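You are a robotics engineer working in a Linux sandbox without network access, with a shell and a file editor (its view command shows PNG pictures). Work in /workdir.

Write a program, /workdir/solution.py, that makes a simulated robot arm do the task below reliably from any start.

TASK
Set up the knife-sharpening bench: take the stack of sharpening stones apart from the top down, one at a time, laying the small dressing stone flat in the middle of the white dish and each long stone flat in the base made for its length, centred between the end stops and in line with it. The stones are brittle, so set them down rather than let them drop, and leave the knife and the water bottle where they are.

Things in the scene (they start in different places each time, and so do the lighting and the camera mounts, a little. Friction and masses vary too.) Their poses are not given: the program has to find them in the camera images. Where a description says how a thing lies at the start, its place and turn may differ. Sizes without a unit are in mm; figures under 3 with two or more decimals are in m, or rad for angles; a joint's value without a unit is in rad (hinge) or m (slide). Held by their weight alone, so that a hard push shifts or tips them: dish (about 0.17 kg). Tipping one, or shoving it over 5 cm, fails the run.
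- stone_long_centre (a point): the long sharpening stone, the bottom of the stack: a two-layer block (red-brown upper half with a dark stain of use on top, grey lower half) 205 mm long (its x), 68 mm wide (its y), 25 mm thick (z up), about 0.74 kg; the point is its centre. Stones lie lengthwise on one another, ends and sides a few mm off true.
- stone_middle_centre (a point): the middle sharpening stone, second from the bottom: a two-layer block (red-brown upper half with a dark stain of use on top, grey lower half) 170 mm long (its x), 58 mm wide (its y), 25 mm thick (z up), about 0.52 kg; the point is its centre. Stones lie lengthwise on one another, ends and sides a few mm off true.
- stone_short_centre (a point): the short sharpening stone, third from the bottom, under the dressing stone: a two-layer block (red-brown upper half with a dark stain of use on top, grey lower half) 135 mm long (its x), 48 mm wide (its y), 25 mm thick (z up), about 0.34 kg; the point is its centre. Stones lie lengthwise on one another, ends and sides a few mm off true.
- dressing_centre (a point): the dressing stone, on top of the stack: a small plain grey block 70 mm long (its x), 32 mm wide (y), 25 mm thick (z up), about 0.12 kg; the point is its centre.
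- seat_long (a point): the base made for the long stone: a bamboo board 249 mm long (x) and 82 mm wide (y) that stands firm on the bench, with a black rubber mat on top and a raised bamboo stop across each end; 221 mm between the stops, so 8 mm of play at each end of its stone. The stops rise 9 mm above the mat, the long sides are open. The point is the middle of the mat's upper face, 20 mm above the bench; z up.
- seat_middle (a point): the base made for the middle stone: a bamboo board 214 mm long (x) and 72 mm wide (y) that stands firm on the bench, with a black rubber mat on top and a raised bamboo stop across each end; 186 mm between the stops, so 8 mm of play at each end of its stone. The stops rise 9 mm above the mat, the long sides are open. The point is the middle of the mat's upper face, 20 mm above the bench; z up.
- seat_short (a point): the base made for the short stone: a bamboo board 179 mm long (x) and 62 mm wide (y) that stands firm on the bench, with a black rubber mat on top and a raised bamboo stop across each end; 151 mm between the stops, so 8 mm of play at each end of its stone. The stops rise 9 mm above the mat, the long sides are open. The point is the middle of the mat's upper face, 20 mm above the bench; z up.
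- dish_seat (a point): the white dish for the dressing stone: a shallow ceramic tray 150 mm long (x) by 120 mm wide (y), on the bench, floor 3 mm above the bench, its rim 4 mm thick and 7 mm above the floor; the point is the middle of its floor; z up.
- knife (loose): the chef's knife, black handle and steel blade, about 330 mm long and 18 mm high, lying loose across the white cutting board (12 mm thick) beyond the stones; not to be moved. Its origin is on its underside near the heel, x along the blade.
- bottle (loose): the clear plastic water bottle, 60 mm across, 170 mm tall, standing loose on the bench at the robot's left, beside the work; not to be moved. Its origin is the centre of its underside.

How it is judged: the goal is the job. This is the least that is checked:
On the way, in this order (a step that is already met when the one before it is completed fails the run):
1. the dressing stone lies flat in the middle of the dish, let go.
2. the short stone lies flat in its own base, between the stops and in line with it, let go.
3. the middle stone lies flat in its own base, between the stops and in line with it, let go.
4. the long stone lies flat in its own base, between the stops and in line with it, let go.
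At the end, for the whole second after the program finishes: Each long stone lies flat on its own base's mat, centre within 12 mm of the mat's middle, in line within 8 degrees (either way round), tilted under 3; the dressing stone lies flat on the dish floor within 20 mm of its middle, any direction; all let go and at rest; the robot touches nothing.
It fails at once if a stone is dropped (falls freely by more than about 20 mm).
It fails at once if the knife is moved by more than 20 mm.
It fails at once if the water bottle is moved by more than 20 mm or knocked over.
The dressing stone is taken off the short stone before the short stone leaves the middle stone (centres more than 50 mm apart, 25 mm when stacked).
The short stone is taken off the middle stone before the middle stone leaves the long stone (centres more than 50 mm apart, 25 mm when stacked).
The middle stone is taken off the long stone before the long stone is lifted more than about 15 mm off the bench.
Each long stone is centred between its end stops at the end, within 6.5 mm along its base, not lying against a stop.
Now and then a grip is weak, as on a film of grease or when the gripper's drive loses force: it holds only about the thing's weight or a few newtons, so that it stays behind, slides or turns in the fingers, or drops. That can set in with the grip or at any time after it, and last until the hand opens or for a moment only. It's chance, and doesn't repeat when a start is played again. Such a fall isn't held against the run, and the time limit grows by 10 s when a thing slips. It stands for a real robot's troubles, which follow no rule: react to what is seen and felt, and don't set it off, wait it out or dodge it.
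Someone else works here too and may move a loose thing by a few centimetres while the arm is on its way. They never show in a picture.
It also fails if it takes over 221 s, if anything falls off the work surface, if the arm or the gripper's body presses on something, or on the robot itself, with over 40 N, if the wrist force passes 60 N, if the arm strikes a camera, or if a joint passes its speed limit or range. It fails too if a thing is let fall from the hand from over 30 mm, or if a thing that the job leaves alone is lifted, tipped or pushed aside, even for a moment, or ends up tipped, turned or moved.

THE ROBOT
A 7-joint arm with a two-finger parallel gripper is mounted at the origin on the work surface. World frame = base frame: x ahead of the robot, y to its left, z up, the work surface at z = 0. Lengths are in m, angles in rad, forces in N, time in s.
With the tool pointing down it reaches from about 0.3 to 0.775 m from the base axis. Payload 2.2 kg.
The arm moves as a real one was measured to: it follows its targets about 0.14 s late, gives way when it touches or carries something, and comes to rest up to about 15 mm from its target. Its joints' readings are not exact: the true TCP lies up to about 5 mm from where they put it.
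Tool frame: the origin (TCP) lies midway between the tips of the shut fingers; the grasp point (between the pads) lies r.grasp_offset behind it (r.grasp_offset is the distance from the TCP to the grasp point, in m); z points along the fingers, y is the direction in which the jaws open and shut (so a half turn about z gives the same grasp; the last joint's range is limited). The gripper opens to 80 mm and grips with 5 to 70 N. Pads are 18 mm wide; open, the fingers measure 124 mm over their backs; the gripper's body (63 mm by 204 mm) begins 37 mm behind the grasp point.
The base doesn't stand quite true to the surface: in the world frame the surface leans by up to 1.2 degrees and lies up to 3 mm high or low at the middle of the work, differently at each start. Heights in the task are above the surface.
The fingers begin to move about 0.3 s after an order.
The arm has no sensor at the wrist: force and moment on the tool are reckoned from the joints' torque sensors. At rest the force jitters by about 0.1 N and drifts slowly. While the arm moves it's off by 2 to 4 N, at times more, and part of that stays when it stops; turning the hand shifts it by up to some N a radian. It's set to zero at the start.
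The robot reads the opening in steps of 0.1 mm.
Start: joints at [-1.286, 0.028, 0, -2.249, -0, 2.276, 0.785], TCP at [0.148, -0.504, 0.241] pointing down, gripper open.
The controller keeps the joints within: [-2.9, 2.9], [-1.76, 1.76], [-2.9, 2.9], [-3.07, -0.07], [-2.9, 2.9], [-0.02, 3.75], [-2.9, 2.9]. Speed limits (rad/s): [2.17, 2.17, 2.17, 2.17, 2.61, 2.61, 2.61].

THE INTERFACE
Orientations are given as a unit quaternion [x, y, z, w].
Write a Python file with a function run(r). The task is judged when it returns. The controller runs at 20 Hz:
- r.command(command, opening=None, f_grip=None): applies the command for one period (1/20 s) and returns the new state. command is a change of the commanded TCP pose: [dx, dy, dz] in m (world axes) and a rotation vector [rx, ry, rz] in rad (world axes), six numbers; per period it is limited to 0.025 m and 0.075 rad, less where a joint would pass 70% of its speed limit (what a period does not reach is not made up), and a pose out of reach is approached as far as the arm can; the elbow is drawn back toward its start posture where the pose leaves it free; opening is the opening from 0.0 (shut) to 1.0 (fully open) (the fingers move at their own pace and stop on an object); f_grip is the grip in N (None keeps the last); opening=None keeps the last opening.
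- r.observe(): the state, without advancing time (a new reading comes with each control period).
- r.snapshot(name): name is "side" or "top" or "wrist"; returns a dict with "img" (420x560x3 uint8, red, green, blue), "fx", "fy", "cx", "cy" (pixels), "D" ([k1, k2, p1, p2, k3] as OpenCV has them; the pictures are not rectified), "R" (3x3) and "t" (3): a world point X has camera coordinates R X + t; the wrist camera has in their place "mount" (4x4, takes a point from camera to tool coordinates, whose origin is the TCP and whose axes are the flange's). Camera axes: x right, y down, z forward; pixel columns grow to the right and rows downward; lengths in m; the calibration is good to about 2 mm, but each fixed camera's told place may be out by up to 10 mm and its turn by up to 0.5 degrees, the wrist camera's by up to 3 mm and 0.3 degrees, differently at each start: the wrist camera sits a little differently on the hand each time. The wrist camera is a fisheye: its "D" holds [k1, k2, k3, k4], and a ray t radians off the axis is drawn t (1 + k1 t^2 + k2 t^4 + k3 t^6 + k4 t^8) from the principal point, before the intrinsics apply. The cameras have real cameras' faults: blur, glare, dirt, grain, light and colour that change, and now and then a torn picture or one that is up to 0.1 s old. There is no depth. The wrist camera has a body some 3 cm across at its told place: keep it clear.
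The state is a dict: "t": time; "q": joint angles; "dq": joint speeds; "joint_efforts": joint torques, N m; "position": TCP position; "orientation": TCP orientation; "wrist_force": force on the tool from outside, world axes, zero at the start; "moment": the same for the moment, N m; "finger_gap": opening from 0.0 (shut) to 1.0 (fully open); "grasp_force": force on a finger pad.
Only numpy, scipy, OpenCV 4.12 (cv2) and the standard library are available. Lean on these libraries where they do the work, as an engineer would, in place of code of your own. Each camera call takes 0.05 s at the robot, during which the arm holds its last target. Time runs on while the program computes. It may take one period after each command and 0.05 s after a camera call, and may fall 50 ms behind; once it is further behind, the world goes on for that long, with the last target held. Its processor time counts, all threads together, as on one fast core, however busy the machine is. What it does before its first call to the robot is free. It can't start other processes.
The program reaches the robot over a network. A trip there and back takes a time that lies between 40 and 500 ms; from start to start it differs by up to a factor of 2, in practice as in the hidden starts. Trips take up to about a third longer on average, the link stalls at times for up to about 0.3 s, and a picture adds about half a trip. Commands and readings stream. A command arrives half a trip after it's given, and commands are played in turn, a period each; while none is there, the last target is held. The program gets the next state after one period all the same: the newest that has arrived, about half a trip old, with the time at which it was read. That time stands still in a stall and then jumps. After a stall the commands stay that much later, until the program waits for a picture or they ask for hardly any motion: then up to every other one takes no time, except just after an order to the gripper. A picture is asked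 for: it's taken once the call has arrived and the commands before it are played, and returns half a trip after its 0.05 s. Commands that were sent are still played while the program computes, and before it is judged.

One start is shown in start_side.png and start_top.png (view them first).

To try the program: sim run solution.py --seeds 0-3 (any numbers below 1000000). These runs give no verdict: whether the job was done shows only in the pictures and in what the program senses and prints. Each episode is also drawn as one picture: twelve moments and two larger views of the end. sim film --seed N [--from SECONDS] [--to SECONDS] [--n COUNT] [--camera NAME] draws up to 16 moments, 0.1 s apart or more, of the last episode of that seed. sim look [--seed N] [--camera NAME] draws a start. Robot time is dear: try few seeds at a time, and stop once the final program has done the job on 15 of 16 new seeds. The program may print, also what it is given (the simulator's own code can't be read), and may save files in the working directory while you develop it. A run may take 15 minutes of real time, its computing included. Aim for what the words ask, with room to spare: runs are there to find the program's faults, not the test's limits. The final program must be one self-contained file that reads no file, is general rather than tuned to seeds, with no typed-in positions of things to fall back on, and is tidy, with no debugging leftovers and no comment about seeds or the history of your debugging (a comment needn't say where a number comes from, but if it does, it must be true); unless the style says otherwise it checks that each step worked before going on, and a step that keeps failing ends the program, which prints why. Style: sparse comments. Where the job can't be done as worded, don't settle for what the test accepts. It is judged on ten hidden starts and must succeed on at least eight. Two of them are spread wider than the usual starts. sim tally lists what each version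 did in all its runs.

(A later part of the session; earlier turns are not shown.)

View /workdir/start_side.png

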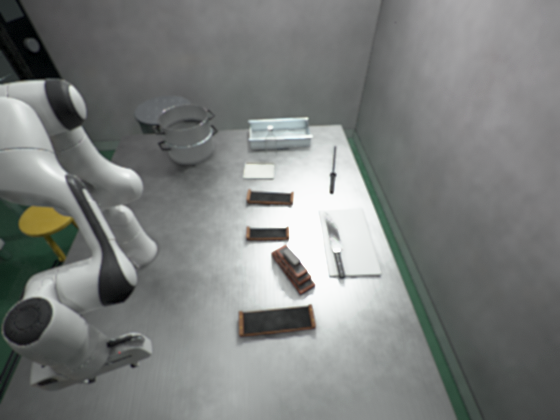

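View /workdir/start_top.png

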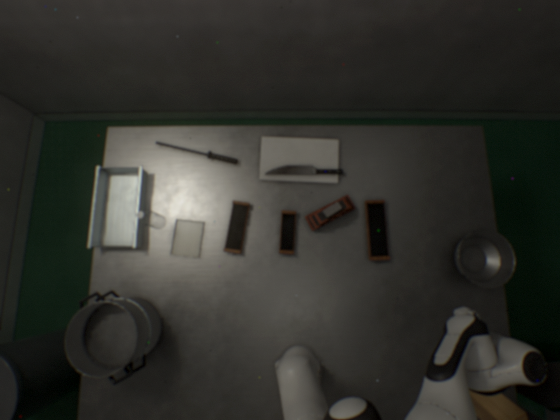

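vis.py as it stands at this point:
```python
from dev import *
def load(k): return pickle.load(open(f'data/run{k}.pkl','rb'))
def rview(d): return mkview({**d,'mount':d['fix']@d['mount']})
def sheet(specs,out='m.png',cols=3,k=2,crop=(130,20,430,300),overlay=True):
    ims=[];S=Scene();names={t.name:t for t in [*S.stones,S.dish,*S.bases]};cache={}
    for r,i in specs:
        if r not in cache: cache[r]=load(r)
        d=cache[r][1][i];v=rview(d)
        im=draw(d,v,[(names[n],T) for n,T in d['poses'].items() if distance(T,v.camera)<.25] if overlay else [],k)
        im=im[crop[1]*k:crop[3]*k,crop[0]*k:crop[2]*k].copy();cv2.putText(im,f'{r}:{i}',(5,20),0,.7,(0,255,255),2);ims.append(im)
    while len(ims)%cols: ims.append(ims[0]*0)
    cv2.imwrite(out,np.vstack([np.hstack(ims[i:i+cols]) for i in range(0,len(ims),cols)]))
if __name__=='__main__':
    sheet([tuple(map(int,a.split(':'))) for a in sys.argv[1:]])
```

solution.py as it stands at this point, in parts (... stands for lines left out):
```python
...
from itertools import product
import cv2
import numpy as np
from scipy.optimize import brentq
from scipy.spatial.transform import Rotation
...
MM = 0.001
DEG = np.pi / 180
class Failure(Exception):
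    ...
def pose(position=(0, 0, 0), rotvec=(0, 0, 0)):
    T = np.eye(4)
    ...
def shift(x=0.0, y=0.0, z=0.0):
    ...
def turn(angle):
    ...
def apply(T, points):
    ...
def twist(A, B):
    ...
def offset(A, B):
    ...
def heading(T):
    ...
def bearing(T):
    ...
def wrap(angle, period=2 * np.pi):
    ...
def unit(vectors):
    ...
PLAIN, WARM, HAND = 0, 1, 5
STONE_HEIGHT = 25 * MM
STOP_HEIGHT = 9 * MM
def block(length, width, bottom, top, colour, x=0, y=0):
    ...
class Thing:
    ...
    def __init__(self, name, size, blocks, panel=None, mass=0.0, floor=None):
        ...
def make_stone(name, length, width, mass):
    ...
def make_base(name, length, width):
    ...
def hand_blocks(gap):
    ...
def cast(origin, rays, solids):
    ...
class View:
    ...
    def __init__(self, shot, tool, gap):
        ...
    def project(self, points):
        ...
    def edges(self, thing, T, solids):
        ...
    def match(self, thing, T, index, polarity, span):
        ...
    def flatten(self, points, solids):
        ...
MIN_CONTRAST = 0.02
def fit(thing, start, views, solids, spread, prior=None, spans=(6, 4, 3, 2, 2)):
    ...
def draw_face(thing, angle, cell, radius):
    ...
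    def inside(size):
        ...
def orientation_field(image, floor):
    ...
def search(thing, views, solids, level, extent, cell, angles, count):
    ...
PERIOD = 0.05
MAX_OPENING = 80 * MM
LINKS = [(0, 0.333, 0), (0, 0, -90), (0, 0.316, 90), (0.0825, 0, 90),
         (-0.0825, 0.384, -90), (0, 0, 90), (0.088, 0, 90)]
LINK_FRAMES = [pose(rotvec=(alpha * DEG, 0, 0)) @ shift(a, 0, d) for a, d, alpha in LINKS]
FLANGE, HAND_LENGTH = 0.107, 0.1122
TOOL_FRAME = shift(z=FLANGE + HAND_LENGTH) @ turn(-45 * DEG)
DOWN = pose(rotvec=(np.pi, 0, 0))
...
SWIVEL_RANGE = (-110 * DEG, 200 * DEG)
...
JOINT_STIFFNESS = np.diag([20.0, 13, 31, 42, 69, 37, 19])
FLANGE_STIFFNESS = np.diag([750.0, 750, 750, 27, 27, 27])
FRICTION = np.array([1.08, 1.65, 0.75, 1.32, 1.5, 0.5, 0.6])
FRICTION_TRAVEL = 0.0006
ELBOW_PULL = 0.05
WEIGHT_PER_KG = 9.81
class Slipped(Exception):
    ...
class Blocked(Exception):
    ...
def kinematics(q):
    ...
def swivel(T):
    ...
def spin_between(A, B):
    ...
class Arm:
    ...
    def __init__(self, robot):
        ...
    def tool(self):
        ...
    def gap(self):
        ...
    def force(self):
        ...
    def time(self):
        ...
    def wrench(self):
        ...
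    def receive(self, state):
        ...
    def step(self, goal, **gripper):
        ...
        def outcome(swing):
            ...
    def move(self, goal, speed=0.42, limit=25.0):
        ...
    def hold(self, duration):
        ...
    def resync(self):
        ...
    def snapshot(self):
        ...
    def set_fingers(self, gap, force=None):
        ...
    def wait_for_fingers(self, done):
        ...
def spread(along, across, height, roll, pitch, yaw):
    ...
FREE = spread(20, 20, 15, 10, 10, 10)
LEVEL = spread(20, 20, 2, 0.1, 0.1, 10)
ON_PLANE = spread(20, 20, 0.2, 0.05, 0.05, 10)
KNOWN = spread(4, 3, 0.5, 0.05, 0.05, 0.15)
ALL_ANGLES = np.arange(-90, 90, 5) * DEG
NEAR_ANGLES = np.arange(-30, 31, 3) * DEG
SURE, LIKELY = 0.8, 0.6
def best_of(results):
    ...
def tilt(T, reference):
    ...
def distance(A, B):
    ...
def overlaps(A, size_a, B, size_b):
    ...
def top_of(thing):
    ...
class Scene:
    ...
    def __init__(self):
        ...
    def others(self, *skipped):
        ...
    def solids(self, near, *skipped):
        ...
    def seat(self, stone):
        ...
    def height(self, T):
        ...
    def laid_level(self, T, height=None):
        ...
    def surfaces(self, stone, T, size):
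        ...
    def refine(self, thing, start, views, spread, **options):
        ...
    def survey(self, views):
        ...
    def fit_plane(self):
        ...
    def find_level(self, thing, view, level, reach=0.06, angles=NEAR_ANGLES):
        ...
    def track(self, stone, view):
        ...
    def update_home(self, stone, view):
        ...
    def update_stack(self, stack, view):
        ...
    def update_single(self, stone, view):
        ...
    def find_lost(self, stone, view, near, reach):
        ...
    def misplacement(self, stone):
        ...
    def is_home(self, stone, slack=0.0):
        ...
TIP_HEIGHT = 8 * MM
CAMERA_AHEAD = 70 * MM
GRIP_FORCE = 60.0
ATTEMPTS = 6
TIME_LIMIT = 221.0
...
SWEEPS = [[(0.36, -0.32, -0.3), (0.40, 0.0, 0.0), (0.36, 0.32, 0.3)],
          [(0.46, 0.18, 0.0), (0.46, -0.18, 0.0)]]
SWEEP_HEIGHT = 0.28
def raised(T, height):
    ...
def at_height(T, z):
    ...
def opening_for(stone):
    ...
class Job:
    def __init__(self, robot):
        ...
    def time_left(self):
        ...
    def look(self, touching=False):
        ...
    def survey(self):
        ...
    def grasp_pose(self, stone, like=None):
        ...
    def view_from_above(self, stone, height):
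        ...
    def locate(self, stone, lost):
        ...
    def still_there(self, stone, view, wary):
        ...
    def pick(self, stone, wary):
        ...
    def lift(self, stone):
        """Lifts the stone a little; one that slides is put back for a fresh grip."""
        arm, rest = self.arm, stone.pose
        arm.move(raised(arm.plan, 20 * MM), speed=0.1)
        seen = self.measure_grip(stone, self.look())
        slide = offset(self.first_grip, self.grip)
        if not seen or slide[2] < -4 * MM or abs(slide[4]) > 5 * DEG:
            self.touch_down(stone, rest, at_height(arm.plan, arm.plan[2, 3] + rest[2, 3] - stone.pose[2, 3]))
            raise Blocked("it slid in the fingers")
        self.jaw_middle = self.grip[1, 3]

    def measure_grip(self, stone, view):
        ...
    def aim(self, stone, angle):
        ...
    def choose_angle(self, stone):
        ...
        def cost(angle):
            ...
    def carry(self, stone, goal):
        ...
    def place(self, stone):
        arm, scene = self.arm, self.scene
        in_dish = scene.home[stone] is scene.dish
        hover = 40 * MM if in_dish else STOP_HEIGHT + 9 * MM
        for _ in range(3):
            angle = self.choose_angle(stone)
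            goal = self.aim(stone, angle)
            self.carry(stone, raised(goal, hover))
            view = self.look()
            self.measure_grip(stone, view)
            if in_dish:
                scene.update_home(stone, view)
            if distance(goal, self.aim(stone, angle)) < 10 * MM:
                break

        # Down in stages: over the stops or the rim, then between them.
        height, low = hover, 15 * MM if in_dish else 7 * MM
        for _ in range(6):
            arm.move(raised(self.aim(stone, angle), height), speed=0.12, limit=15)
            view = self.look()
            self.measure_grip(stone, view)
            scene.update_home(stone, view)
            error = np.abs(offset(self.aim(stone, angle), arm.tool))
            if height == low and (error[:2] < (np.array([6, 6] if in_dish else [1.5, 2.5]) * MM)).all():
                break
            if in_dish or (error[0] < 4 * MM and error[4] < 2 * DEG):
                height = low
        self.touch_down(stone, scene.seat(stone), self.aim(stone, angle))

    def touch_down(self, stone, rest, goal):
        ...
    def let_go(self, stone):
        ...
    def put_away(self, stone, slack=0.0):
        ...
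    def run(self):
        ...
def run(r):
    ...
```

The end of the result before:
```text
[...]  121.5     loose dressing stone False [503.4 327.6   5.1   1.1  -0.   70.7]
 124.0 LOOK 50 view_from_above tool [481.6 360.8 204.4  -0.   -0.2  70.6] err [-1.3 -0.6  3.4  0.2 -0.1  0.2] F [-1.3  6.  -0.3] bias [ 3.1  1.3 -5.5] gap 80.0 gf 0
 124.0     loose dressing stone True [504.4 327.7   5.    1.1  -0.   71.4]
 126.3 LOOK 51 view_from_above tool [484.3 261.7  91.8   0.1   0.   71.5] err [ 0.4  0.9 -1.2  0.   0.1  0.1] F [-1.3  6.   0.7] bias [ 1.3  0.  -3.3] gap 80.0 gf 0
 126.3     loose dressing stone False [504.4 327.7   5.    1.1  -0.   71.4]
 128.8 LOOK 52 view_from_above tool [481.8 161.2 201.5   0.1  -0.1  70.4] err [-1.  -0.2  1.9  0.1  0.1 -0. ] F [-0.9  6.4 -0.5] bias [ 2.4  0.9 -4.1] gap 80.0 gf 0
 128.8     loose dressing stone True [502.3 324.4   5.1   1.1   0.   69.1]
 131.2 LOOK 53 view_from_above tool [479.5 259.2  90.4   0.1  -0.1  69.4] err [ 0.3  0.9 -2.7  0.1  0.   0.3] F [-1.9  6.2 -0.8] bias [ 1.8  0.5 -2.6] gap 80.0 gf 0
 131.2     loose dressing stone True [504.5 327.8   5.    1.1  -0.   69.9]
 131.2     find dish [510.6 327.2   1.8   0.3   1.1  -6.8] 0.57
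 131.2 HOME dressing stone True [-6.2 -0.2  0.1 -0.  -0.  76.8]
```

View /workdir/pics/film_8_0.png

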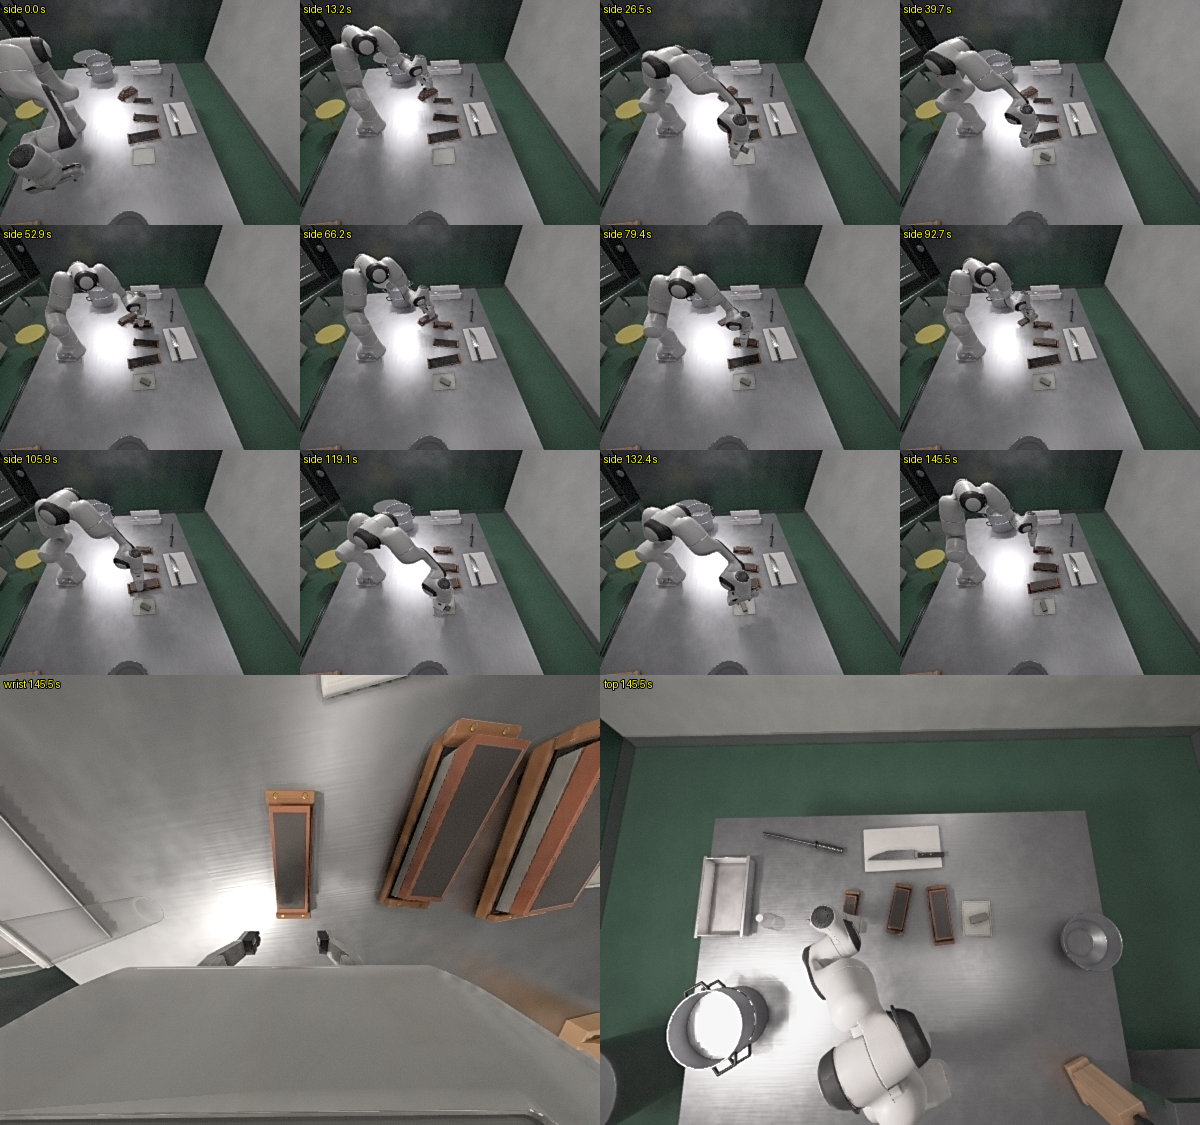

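```bash
cd /workdir; grep -h -A0 "touch_down" data/run2.txt data/run3.txt | cut -c1-150; grep -n -B1 -A3 "dressing" data/run2.txt | sed -n 8,50p | grep -v update_stack | cut -c1-140; python3 -c "
from vis import *
sheet([(2,47),(2,53),(2,46),(3,23),(3,33),(3,21),(3,13),(3,11),(3,30)],cols=3,k=3,crop=(170,60,390,300))"
```

View /workdir/m.png

```text
  27.5 LOOK 10 touch_down tool [507.5 328.7  10.    1.1  -0.1  70.1] err [-0.2 -0.2  0.7 -0.  -0.  -0. ] F [-1.8  5.7 -2. ] bias [ 1.2  0.7 -4.7] gap 
  28.8 LOOK 11 touch_down tool [507.6 328.7   9.7   1.1  -0.1  70.1] err [-0.2 -0.2  4.4 -0.  -0.  -0. ] F [-1.8  4.8  1.8] bias [ 1.2  0.7 -4.7] gap 
--
  60.3 LOOK 24 touch_down tool [512.5  76.2  28.5   0.5   0.7  -0.7] err [-0.5  0.1  1.3  0.2 -0.  -0.1] F [ 0.3  3.6 -2.7] bias [ 1.   0.4 -5.4] gap 
  61.6 LOOK 25 touch_down tool [512.5  76.2  28.3   0.6   0.8  -0.7] err [-0.5  0.2  5.1  0.2  0.  -0.1] F [-1.8  3.4  0.8] bias [ 1.   0.4 -5.4] gap 
--
  83.0 LOOK 34 touch_down tool [ 481.3 -493.5   28.4    0.3    1.1    1.4] err [ 0.1 -0.   6.4 -0.1 -0.   0. ] F [-3.1  7.9  2.9] bias [-0.6  3.  -6.2
--
 104.3 LOOK 43 touch_down tool [ 532.4 -314.2   25.8    0.3    1.3   -1.9] err [-0.3  0.6  6.4 -0.1 -0.   0. ] F [-3.5  6.4  1.3] bias [-0.8  1.8 -7.2
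--
  33.6 LOOK 12 touch_down tool [ 503.5 -306.9   23.6    0.2   -0.   -32.3] err [-0.3 -1.3 16.7 -0.4 -0.7 -0.1] F [-6.6  1.2  8.7] bias [ 4.1 -1.2 -5.9
--
  57.6 LOOK 22 touch_down tool [541.5 226.6  29.7   0.5   0.9  -7.9] err [-0.4 -0.2  2.7  0.  -0.1  0. ] F [-6.5 -1.8  0.7] bias [ 1.1 -0.1 -5. ] gap 
--
  78.9 LOOK 31 touch_down tool [549.3  19.5  29.7   0.4   0.7 -11.8] err [-0.3 -0.1  1.  -0.   0.   0. ] F [-7.8 -1.2 -0.1] bias [ 0.5  0.1 -6.3] gap 
  80.5 LOOK 32 touch_down tool [549.3  19.5  29.6   0.5   0.8 -11.8] err [-0.4 -0.1  4.9  0.   0.   0. ] F [-9.7 -1.6  4.1] bias [ 0.5  0.1 -6.3] gap 
--
 103.0 LOOK 41 touch_down tool [ 522.  -151.5   30.8    0.7    0.8    6.5] err [-0.5  0.3  6.2  0.1 -0.   0.2] F [-10.4  -0.6   3.6] bias [-0.7  1.  -
--
 129.2 LOOK 52 touch_down tool [ 507.2 -308.9   10.3   -0.4    0.7  -75.6] err [-0.5  0.2  4.6  0.  -0.1  0.1] F [-1.1  1.8  2.1] bias [ 1.7  0.7 -5.2
15:  11.9     find dressing stone [598.3 -56.   72.5   1.    0.4  47.7] 0.90
16:  11.9 HOME dressing stone False [ 124.7 -375.1   71.5   -0.     0.    52.9]
17-  14.3 LOOK 4 pick tool [599.4 -57.9 104.6   1.    0.3  47.6] err [ 0.5 -1.7 -0.9  0.1 -0.1 -0.1] F [-0.7  6.1 -0.5] bias [ 1.6  0.7 -3.6
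18:  14.3     fit track dressing stone [600.  -55.9  72.5   1.    0.4  46.9] d [ 1.2 -1.2 -0.  -0.   0.  -0.8] 0.85
19-  14.3     fit track short stone [601.4 -58.3  49.    1.    0.5  46.3] d [ 0.9 -1.2  1.2 -0.   0.  -0.1] 0.98
20-  16.1 LOOK 5 pick tool [600.  -55.5  80.6   1.1   0.3  47. ] err [-0.1  0.5  0.1  0.1 -0.   0.1] F [-1.9  5.7 -0.3] bias [ 1.9  0.4 -4.3
21-  18.7 LOOK 6 lift tool [600.1 -55.2 101.    1.2   0.3  47. ] err [-0.1  0.8  0.5  0.2  0.1  0.1] F [-0.5  5.3 -1.6] bias [ 1.9  0.4 -4.3
--
34-  33.5 LOOK 12 view_from_above tool [484.5 263.7  91.3   0.2  -0.2  70. ] err [ 0.8  1.1  1.4  0.3  0.1 -0.1] F [-1.8  6.   0.1] bias [ 1
35:  33.5     find dressing stone [504.8 327.8   5.1   1.1  -0.   70.1] 0.65
36-  35.7 LOOK 13 view_from_above tool [483.2 262.6 201.7   0.3  -0.3  70. ] err [-0.4  0.   1.4  0.4  0.1 -0.1] F [-2.1  5.7 -0.3] bias [ 2
37:  35.7     loose dressing stone True [503.4 327.3   5.2   1.1   0.   69.4]
38-  37.9 LOOK 14 view_from_above tool [477.4 260.4  90.4   0.1  -0.1  69.5] err [-1.5 -1.3 -2.8  0.1  0.1  0.1] F [-1.4  6.1 -0.3] bias [ 2
39:  37.9     loose dressing stone False [503.4 327.3   5.2   1.1   0.   69.4]
40-  40.4 LOOK 15 view_from_above tool [480.7 361.7 204.6  -0.1  -0.1  70.1] err [-2.9 -0.9  3.7  0.  -0.1  0.1] F [-2.4  5.6 -0.1] bias [ 4
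41:  40.4     loose dressing stone True [503.8 328.2   5.2   1.1  -0.   70.7]
42-  42.8 LOOK 16 view_from_above tool [480.7 261.5  93.   -0.2   0.1  70.6] err [-0.1 -0.5 -0.2 -0.2 -0.1 -0.2] F [-2.3  6.4  0.1] bias [ 3
43:  42.8     loose dressing stone True [504.5 328.    5.2   1.1  -0.   70.4]
44-  42.8     find dish [506.2 328.8   2.    0.3   1.   -5.1] 0.70
45:  42.8 HOME dressing stone True [-1.6 -1.   0.1 -0.  -0.  75.5]
46-  46.0 LOOK 17 view_from_above tool [ 551.3 -108.3  121.9    0.4   -0.1   46.5] err [-1.9  0.7 -0.1  0.3  0.2  0.2] F [-1.3  5.1  0.1] bi
47-  46.0     find short stone [600.  -58.1  47.8   1.    0.5  46.3] 0.76
48-  46.0 HOME short stone False [  90.4 -134.    28.5   -0.     0.    46.9]
--
145- 117.1 LOOK 47 view_from_above tool [483.6 261.   75.7  -0.2   0.3  70.3] err [ 0.7 -0.4 -2.4 -0.3 -0.1 -0.1] F [-0.5  7.3 -0. ] bias [ 
146: 117.1     find dressing stone [504.7 327.1   5.    1.1  -0.   70. ] 0.73
147- 119.2 LOOK 48 view_from_above tool [483.7 261.9 201.1   0.2  -0.1  70.2] err [ 0.9  0.5  0.9  0.2  0.2 -0.1] F [-1.9  6.9  0.1] bias [ 
148: 119.2     loose dressing stone True [503.4 327.6   5.1   1.1  -0.   70.7]
149- 121.5 LOOK 49 view_from_above tool [480.7 259.9  90.5  -0.    0.1  70.9] err [-1.4 -1.  -2.5 -0.1  0.   0.3] F [-1.4  6.4  0.5] bias [ 
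150: 121.5     loose dressing stone False [503.4 327.6   5.1   1.1  -0.   70.7]
151- 124.0 LOOK 50 view_from_above tool [481.6 360.8 204.4  -0.   -0.2  70.6] err [-1.3 -0.6  3.4  0.2 -0.1  0.2] F [-1.3  6.  -0.3] bias [ 
152: 124.0     loose dressing stone True [504.4 327.7   5.    1.1  -0.   71.4]
153- 126.3 LOOK 51 view_from_above tool [484.3 261.7  91.8   0.1   0.   71.5] err [ 0.4  0.9 -1.2  0.   0.1  0.1] F [-1.3  6.   0.7] bias [ 
154: 126.3     loose dressing stone False [504.4 327.7   5.    1.1  -0.   71.4]
155- 128.8 LOOK 52 view_from_above tool [481.8 161.2 201.5   0.1  -0.1  70.4] err [-1.  -0.2  1.9  0.1  0.1 -0. ] F [-0.9  6.4 -0.5] bias [ 
156: 128.8     loose dressing stone True [502.3 324.4   5.1   1.1   0.   69.1]
157- 131.2 LOOK 53 view_from_above tool [479.5 259.2  90.4   0.1  -0.1  69.4] err [ 0.3  0.9 -2.7  0.1  0.   0.3] F [-1.9  6.2 -0.8] bias [ 
158: 131.2     loose dressing stone True [504.5 327.8   5.    1.1  -0.   69.9]
159- 131.2     find dish [510.6 327.2   1.8   0.3   1.1  -6.8] 0.57
160: 131.2 HOME dressing stone True [-6.2 -0.2  0.1 -0.  -0.  76.8]
```

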